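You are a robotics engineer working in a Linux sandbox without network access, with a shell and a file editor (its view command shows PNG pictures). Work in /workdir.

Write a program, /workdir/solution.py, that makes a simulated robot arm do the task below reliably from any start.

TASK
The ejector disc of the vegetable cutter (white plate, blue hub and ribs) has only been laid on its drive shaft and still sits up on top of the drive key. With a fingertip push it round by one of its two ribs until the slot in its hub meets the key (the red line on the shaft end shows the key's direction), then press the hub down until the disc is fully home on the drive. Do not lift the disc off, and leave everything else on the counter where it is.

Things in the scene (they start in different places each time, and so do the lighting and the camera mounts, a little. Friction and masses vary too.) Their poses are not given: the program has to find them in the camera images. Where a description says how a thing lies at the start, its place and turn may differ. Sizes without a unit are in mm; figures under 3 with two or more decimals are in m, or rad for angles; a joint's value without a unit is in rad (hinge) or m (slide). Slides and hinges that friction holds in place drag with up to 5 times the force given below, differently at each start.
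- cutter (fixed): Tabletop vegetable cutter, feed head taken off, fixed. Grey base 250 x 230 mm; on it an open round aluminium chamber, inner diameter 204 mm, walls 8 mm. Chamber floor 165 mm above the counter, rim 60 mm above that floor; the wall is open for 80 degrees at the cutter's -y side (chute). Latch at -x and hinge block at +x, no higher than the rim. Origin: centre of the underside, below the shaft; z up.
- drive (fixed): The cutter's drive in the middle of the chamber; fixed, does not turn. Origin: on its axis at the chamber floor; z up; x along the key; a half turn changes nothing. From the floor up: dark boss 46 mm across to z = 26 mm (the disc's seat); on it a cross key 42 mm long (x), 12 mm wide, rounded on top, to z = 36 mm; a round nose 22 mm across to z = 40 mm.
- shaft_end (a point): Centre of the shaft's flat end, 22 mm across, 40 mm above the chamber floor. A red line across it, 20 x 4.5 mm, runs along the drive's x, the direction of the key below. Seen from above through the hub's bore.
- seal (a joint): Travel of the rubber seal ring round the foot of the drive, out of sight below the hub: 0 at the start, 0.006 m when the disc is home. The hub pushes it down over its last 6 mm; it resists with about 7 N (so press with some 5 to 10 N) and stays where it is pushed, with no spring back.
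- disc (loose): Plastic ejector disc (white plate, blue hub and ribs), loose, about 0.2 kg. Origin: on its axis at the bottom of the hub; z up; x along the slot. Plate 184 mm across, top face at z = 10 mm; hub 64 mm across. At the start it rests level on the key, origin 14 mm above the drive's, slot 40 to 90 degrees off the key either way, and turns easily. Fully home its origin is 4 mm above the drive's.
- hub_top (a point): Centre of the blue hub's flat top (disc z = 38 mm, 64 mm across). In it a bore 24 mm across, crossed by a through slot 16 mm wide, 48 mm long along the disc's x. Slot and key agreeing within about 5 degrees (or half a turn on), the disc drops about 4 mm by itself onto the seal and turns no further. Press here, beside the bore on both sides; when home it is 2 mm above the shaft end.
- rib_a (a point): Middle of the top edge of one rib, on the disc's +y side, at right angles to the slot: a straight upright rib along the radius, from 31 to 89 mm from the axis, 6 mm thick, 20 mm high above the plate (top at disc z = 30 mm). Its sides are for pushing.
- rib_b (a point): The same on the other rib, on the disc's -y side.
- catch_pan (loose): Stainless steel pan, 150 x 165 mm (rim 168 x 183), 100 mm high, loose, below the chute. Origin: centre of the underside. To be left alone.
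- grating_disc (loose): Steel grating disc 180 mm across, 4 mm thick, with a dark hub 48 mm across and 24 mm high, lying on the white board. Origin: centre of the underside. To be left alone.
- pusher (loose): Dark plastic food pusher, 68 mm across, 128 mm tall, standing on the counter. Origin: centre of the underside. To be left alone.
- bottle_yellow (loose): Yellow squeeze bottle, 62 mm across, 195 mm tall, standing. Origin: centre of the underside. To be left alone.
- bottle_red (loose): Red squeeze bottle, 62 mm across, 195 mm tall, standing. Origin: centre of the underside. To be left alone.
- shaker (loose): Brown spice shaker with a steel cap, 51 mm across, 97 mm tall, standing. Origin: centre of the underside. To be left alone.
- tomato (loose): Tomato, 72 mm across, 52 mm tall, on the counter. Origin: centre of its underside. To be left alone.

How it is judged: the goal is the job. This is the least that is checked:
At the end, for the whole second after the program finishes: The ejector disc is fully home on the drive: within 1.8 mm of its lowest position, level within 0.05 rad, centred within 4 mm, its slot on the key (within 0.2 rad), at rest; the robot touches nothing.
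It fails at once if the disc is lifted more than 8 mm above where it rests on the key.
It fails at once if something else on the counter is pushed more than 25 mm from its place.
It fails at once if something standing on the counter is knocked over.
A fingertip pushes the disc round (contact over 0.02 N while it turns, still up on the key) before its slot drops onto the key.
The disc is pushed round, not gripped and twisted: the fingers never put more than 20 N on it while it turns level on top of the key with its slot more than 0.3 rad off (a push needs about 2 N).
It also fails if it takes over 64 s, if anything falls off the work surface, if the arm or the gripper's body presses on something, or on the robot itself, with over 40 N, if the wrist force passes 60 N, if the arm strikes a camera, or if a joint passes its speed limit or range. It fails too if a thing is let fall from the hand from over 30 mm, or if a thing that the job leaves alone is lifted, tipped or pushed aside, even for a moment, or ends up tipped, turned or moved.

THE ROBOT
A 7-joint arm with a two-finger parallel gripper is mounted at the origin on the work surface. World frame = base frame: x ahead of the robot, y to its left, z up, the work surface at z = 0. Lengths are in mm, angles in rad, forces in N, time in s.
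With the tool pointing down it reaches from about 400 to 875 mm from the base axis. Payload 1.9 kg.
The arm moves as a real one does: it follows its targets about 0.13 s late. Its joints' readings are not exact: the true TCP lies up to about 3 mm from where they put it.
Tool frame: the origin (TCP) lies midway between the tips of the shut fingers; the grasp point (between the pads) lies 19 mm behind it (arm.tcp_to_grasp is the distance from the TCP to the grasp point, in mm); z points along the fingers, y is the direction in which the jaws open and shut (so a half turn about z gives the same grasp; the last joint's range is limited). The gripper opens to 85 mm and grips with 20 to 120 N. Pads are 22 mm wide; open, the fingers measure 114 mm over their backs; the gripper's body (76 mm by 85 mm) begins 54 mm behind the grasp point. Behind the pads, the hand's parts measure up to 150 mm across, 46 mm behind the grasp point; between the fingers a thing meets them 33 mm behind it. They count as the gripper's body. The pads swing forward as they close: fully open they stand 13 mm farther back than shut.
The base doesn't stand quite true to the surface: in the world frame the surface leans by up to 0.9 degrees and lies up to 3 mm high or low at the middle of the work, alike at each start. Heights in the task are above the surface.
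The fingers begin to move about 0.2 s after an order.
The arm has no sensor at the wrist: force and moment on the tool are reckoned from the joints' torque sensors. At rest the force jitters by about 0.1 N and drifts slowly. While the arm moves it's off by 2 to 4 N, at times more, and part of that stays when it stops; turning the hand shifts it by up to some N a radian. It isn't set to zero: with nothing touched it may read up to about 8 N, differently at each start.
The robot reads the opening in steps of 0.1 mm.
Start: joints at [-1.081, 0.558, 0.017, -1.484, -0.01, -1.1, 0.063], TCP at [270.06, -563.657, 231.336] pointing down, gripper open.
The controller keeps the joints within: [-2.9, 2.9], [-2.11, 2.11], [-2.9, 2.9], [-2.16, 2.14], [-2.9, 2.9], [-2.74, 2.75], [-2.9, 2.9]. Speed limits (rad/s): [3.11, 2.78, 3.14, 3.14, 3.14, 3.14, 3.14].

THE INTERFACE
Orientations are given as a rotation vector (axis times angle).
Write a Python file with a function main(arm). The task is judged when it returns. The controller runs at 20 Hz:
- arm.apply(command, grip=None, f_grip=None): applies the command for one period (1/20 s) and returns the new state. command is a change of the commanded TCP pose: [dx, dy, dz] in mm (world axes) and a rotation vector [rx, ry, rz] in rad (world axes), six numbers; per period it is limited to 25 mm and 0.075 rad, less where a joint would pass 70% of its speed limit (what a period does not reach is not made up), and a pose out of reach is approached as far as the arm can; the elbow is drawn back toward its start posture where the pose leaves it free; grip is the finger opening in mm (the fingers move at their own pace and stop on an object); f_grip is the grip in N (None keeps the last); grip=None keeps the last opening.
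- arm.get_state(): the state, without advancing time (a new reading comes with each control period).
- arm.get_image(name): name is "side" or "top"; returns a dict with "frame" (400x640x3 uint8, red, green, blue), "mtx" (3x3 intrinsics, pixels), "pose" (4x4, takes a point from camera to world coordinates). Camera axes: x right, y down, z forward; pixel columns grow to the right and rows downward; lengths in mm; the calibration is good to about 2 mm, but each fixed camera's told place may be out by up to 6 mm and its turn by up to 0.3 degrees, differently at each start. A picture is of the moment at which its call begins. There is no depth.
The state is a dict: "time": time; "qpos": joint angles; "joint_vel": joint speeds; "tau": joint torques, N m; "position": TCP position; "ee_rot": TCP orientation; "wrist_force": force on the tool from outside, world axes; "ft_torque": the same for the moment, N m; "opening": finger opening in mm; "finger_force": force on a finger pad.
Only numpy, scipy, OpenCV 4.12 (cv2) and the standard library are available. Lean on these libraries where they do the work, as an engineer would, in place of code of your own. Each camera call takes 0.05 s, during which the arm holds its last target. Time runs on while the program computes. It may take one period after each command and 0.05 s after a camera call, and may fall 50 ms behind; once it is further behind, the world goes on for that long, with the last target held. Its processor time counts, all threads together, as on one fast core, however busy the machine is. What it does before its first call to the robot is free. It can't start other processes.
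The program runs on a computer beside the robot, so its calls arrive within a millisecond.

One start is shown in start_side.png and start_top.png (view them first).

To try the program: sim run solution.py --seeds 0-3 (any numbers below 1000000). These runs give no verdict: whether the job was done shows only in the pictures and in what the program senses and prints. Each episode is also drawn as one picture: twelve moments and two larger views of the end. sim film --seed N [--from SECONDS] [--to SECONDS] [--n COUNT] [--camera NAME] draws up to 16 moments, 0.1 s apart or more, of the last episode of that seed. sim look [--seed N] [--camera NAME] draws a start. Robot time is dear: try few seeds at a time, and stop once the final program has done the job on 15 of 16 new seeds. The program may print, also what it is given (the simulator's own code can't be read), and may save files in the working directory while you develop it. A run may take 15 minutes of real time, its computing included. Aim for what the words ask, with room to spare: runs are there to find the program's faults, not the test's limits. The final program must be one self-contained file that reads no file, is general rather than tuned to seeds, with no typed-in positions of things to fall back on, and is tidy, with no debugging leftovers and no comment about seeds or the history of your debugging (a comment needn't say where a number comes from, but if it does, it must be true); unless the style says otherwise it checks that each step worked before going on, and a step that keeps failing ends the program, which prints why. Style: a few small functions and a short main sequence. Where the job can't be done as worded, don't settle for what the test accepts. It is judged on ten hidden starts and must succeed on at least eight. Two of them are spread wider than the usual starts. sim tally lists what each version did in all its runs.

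View /workdir/start_side.png

View /workdir/start_top.png

```bash
cd /workdir; ls -la; sim --help; sim run --help; sim look --help; sim film --help; python3 -c "import cv2,scipy,numpy;print(cv2.__version__,scipy.__version__,numpy.__version__)"; nproc
```

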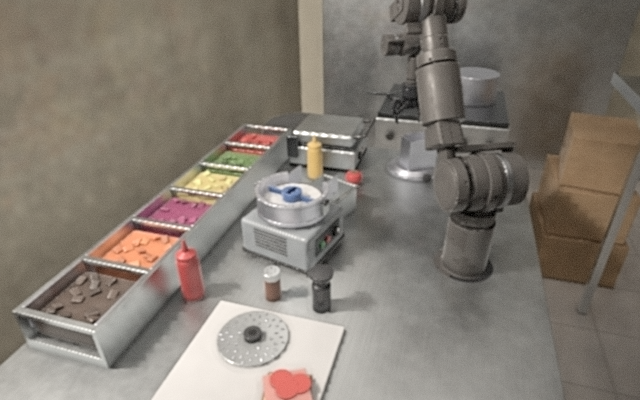

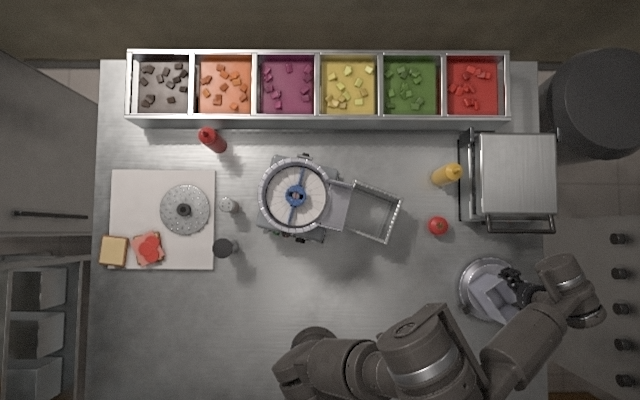

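```text
total 712
drwxr-xr-x  3 agent agent   4096 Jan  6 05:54 .
drwxr-xr-x 23 root  root    4096 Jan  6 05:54 ..
drwxr-xr-x  2 agent agent   4096 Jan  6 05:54 pics
-rw-r--r--  1 agent agent 373462 Jan  1  1970 start_side.png
-rw-r--r--  1 agent agent 336841 Jan  1  1970 start_top.png
usage: sim [-h] {run,look,film,tally} ...

positional arguments:
  {run,look,film,tally}

options:
  -h, --help            show this help message and exit
usage: sim run [-h] [--seeds SEEDS] [--film] program

positional arguments:
  program

options:
  -h, --help     show this help message and exit
  --seeds SEEDS
  --film
usage: sim look [-h] [--seed SEED] [--camera CAMERA]

options:
  -h, --help       show this help message and exit
  --seed SEED
  --camera CAMERA
usage: sim film [-h] [--seed SEED] [--from START] [--to STOP] [--n N]
                [--camera CAMERA]

options:
  -h, --help       show this help message and exit
  --seed SEED
  --from START
  --to STOP
  --n N
  --camera CAMERA
4.12.0 1.16.1 2.3.5
4
```

```bash
cd /workdir; mkdir -p data; cat > probe.py <<'E'
import numpy as np, pickle, time, os
def main(arm):
    s=arm.get_state(); print(s)
    out={'top':[], 'side':[]}
    for i in range(12):
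        out['top'].append(arm.get_image('top'))
    for i in range(6):
        out['side'].append(arm.get_image('side'))
    for k in out: print(k,out[k][0]['mtx'],out[k][0]['pose'], out[k][0].keys())
    n=len(os.listdir('data'))
    pickle.dump(out,open('data/p%02d.pkl'%n,'wb'))
    print(arm.tcp_to_grasp,[a for a in dir(arm) if a[0]!='_'], arm.get_state()['time'])
E
sim run probe.py --seeds 0-3; ls data pics; sim look --seed 1; sim tally
```

```text
seed 0: ran (2.2 s)
  peaks (forces smoothed over 0.04 s; joint_speed as a share of its limit): {'wrist_N': 0.02, 'joint_speed': 0.0}
  printed:
    {'time': 0.0, 'qpos': array([-1.08081045,  0.55887844,  0.01739721, -1.48482468, -0.01020876,
           -1.09960863,  0.06260643]), 'joint_vel': array([-0.00244312, -0.00106152, -0.00179564, -0.00029123,  0.00101809,
            0.00412463,  0.00071638]), 'tau': array([ -1.46916096, -52.45259254,  -3.9577904 ,  21.14958425,
            -1.47001423,   0.23828662,   0.08109463]), 'position': array([ 269.9624174 , -563.32037141,  230.4046598 ]), 'ee_rot': array([-2.65762472e+00,  1.67361313e+00,  2.14413868e-03]), 'wrist_force': array([ 2.00745768,  1.81456897, -2.9090296 ]), 'ft_torque': array([ 0.28246986, -0.20810062,  0.06382936]), 'finger_force': 0.0, 'opening': 85.34700000000001}
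    top [[360.22734611   0.         318.77484022]
     [  0.         360.22734611 207.95981023]
     [  0.           0.           1.        ]] [[-7.34083073e-03 -9.97853890e-01  6.50670918e-02  4.20334641e+02]
     [-9.99969853e-01  7.16057143e-03 -3.00313671e-03 -8.20407687e+00]
     [ 2.53077409e-03 -6.50871758e-02 -9.97876372e-01  1.28404160e+03]
     [ 0.00000000e+00  0.00000000e+00  0.00000000e+00  1.00000000e+00]] dict_keys(['frame', 'mtx', 'pose'])
    side [[447.18681123   0.         320.09404953]
     [  0.         447.18681123 199.6503373 ]
     [  0.           0.           1.        ]] [[-9.48626246e-01 -1.79401903e-01  2.60620804e-01  1.16158565e+02]
     [-3.15631314e-01  4.79236642e-01 -8.18968323e-01  1.18041313e+03]
     [ 2.20254363e-02 -8.59154933e-01 -5.11241315e-01  8.84002485e+02]
     [ 0.00000000e+00  0.00000000e+00  0.00000000e+00  1.00000000e+00]] dict_keys(['frame', 'mtx', 'pose'])
    18.700000000000003 ['Unreachable', 'apply', 'get_image', 'get_state', 'tcp_to_grasp'] 0.9
seed 1: ran (2.2 s)
  peaks (forces smoothed over 0.04 s; joint_speed as a share of its limit): {'wrist_N': 0.02, 'joint_speed': 0.0}
  printed:
    {'time': 0.0, 'qpos': array([-1.08080628,  0.55888226,  0.0173914 , -1.48482883, -0.01020758,
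           -1.09959762,  0.0625982 ]), 'joint_vel': array([-0.00208588, -0.00015424,  0.00286533,  0.00182223,  0.00132475,
            0.00227024,  0.00141629]), 'tau': array([  1.31503617, -51.29530493,  -1.77282481,  19.17299883,
            -0.44159523,  -0.39468945,  -0.05395637]), 'position': array([ 269.96247847, -563.32113122,  230.40111746]), 'ee_rot': array([-2.65763320e+00,  1.67360554e+00,  2.14146429e-03]), 'wrist_force': array([-0.29442167, -3.18705782, -0.78944869]), 'ft_torque': array([-0.01241864,  0.0071983 , -0.06259799]), 'finger_force': 0.0, 'opening': 85.34700000000001}
    top [[360.22734611   0.         318.77484022]
     [  0.         360.22734611 207.95981023]
     [  0.           0.           1.        ]] [[-2.01515094e-02 -9.96984567e-01  7.49379112e-02  4.02946345e+02]
     [-9.99795181e-01  2.02353104e-02  3.59099914e-04  2.37618358e+00]
     [-1.87440897e-03 -7.49153261e-02 -9.97188137e-01  1.30519445e+03]
     [ 0.00000000e+00  0.00000000e+00  0.00000000e+00  1.00000000e+00]] dict_keys(['frame', 'mtx', 'pose'])
    side [[447.18681123   0.         320.09404953]
     [  0.         447.18681123 199.6503373 ]
     [  0.           0.           1.        ]] [[-9.56297555e-01 -1.39669365e-01  2.56880233e-01  1.15805676e+02]
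     [-2.92078597e-01  4.97178982e-01 -8.17008662e-01  1.19474730e+03]
     [-1.36043717e-02 -8.56332604e-01 -5.16245477e-01  8.98417788e+02]
     [ 0.00000000e+00  0.00000000e+00  0.00000000e+00  1.00000000e+00]] dict_keys(['frame', 'mtx', 'pose'])
    18.700000000000003 ['Unreachable', 'apply', 'get_image', 'get_state', 'tcp_to_grasp'] 0.9
seed 2: ran (2.2 s)
  peaks (forces smoothed over 0.04 s; joint_speed as a share of its limit): {'wrist_N': 0.02, 'joint_speed': 0.0}
  printed:
    {'time': 0.0, 'qpos': array([-1.08080068,  0.5588824 ,  0.01739408, -1.48482507, -0.01021211,
           -1.09959428,  0.06260097]), 'joint_vel': array([ 0.0015228 ,  0.00082049,  0.00169168, -0.00207226,  0.00102317,
            0.0010237 ,  0.00066112]), 'tau': array([ 3.23151773e-01, -5.23081993e+01, -2.59740176e+00,  2.07629888e+01,
           -1.02926200e+00, -2.75288041e-02, -5.00639973e-03]), 'position': array([ 269.96743932, -563.32245812,  230.40240051]), 'ee_rot': array([-2.65764396e+00,  1.67359909e+00,  2.13382921e-03]), 'wrist_force': array([-0.16836441, -0.01640945, -2.88424427]), 'ft_torque': array([ 0.07751733, -0.20795086, -0.00657485]), 'finger_force': 0.0, 'opening': 85.34700000000001}
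    top [[360.22734611   0.         318.77484022]
     [  0.         360.22734611 207.95981023]
     [  0.           0.           1.        ]] [[ 1.47369672e-02 -9.97406164e-01  7.04540046e-02  4.14405159e+02]
     [-9.99552048e-01 -1.65309692e-02 -2.49485432e-02  1.93334178e+01]
     [ 2.60485037e-02 -7.00547788e-02 -9.97202990e-01  1.31043383e+03]
     [ 0.00000000e+00  0.00000000e+00  0.00000000e+00  1.00000000e+00]] dict_keys(['frame', 'mtx', 'pose'])
    side [[447.18681123   0.         320.09404953]
     [  0.         447.18681123 199.6503373 ]
     [  0.           0.           1.        ]] [[-9.48285595e-01 -1.71693617e-01  2.66975154e-01  1.12200527e+02]
     [-3.17311864e-01  4.90973480e-01 -8.11331143e-01  1.19868650e+03]
     [ 8.22265839e-03 -8.54088019e-01 -5.20063500e-01  9.20193445e+02]
     [ 0.00000000e+00  0.00000000e+00  0.00000000e+00  1.00000000e+00]] dict_keys(['frame', 'mtx', 'pose'])
    18.700000000000003 ['Unreachable', 'apply', 'get_image', 'get_state', 'tcp_to_grasp'] 0.9
seed 3: ran (2.2 s)
  peaks (forces smoothed over 0.04 s; joint_speed as a share of its limit): {'wrist_N': 0.02, 'joint_speed': 0.0}
  printed:
    {'time': 0.0, 'qpos': array([-1.08080472,  0.55888165,  0.01738992, -1.48482555, -0.01020198,
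           -1.09959982,  0.06260228]), 'joint_vel': array([ 0.00024758,  0.00130265, -0.00025449, -0.00150345, -0.00016043,
           -0.00107061,  0.00034253]), 'tau': array([-8.19065259e-01, -4.91992604e+01, -3.08251188e+00,  1.90524893e+01,
           -8.73545938e-01, -2.69535281e-02,  7.58830499e-02]), 'position': array([ 269.96435246, -563.32093705,  230.40247522]), 'ee_rot': array([-2.65762547e+00,  1.67361246e+00,  2.13600668e-03]), 'wrist_force': array([1.2995108 , 0.96051585, 2.0076642 ]), 'ft_torque': array([-0.02207576, -0.10650846,  0.05457666]), 'finger_force': 0.0, 'opening': 85.34700000000001}
    top [[360.22734611   0.         318.77484022]
     [  0.         360.22734611 207.95981023]
     [  0.           0.           1.        ]] [[ 2.33642251e-02 -9.98920314e-01  4.01537074e-02  4.27439770e+02]
     [-9.99688245e-01 -2.29907234e-02  9.73859265e-03  2.53548591e+00]
     [-8.80491525e-03 -4.03687240e-02 -9.99146055e-01  1.31127761e+03]
     [ 0.00000000e+00  0.00000000e+00  0.00000000e+00  1.00000000e+00]] dict_keys(['frame', 'mtx', 'pose'])
    side [[447.18681123   0.         320.09404953]
     [  0.         447.18681123 199.6503373 ]
     [  0.           0.           1.        ]] [[-9.51199819e-01 -1.63246973e-01  2.61857462e-01  9.57091755e+01]
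     [-3.08230089e-01  4.62506753e-01 -8.31313248e-01  1.20426775e+03]
     [ 1.45985271e-02 -8.71457359e-01 -4.90253969e-01  8.84803395e+02]
     [ 0.00000000e+00  0.00000000e+00  0.00000000e+00  1.00000000e+00]] dict_keys(['frame', 'mtx', 'pose'])
    18.700000000000003 ['Unreachable', 'apply', 'get_image', 'get_state', 'tcp_to_grasp'] 0.9
4 run
data:
p00.pkl
p01.pkl
p02.pkl
p03.pkl

pics:
picture: /workdir/pics/look_1.png
version 1, probe.py: 4 runs, on seeds 0-3; peak wrist force 0 N, highest fall 0 mm, largest shift of a thing to be left alone 0 mm
The program as it stands hasn't run.
```

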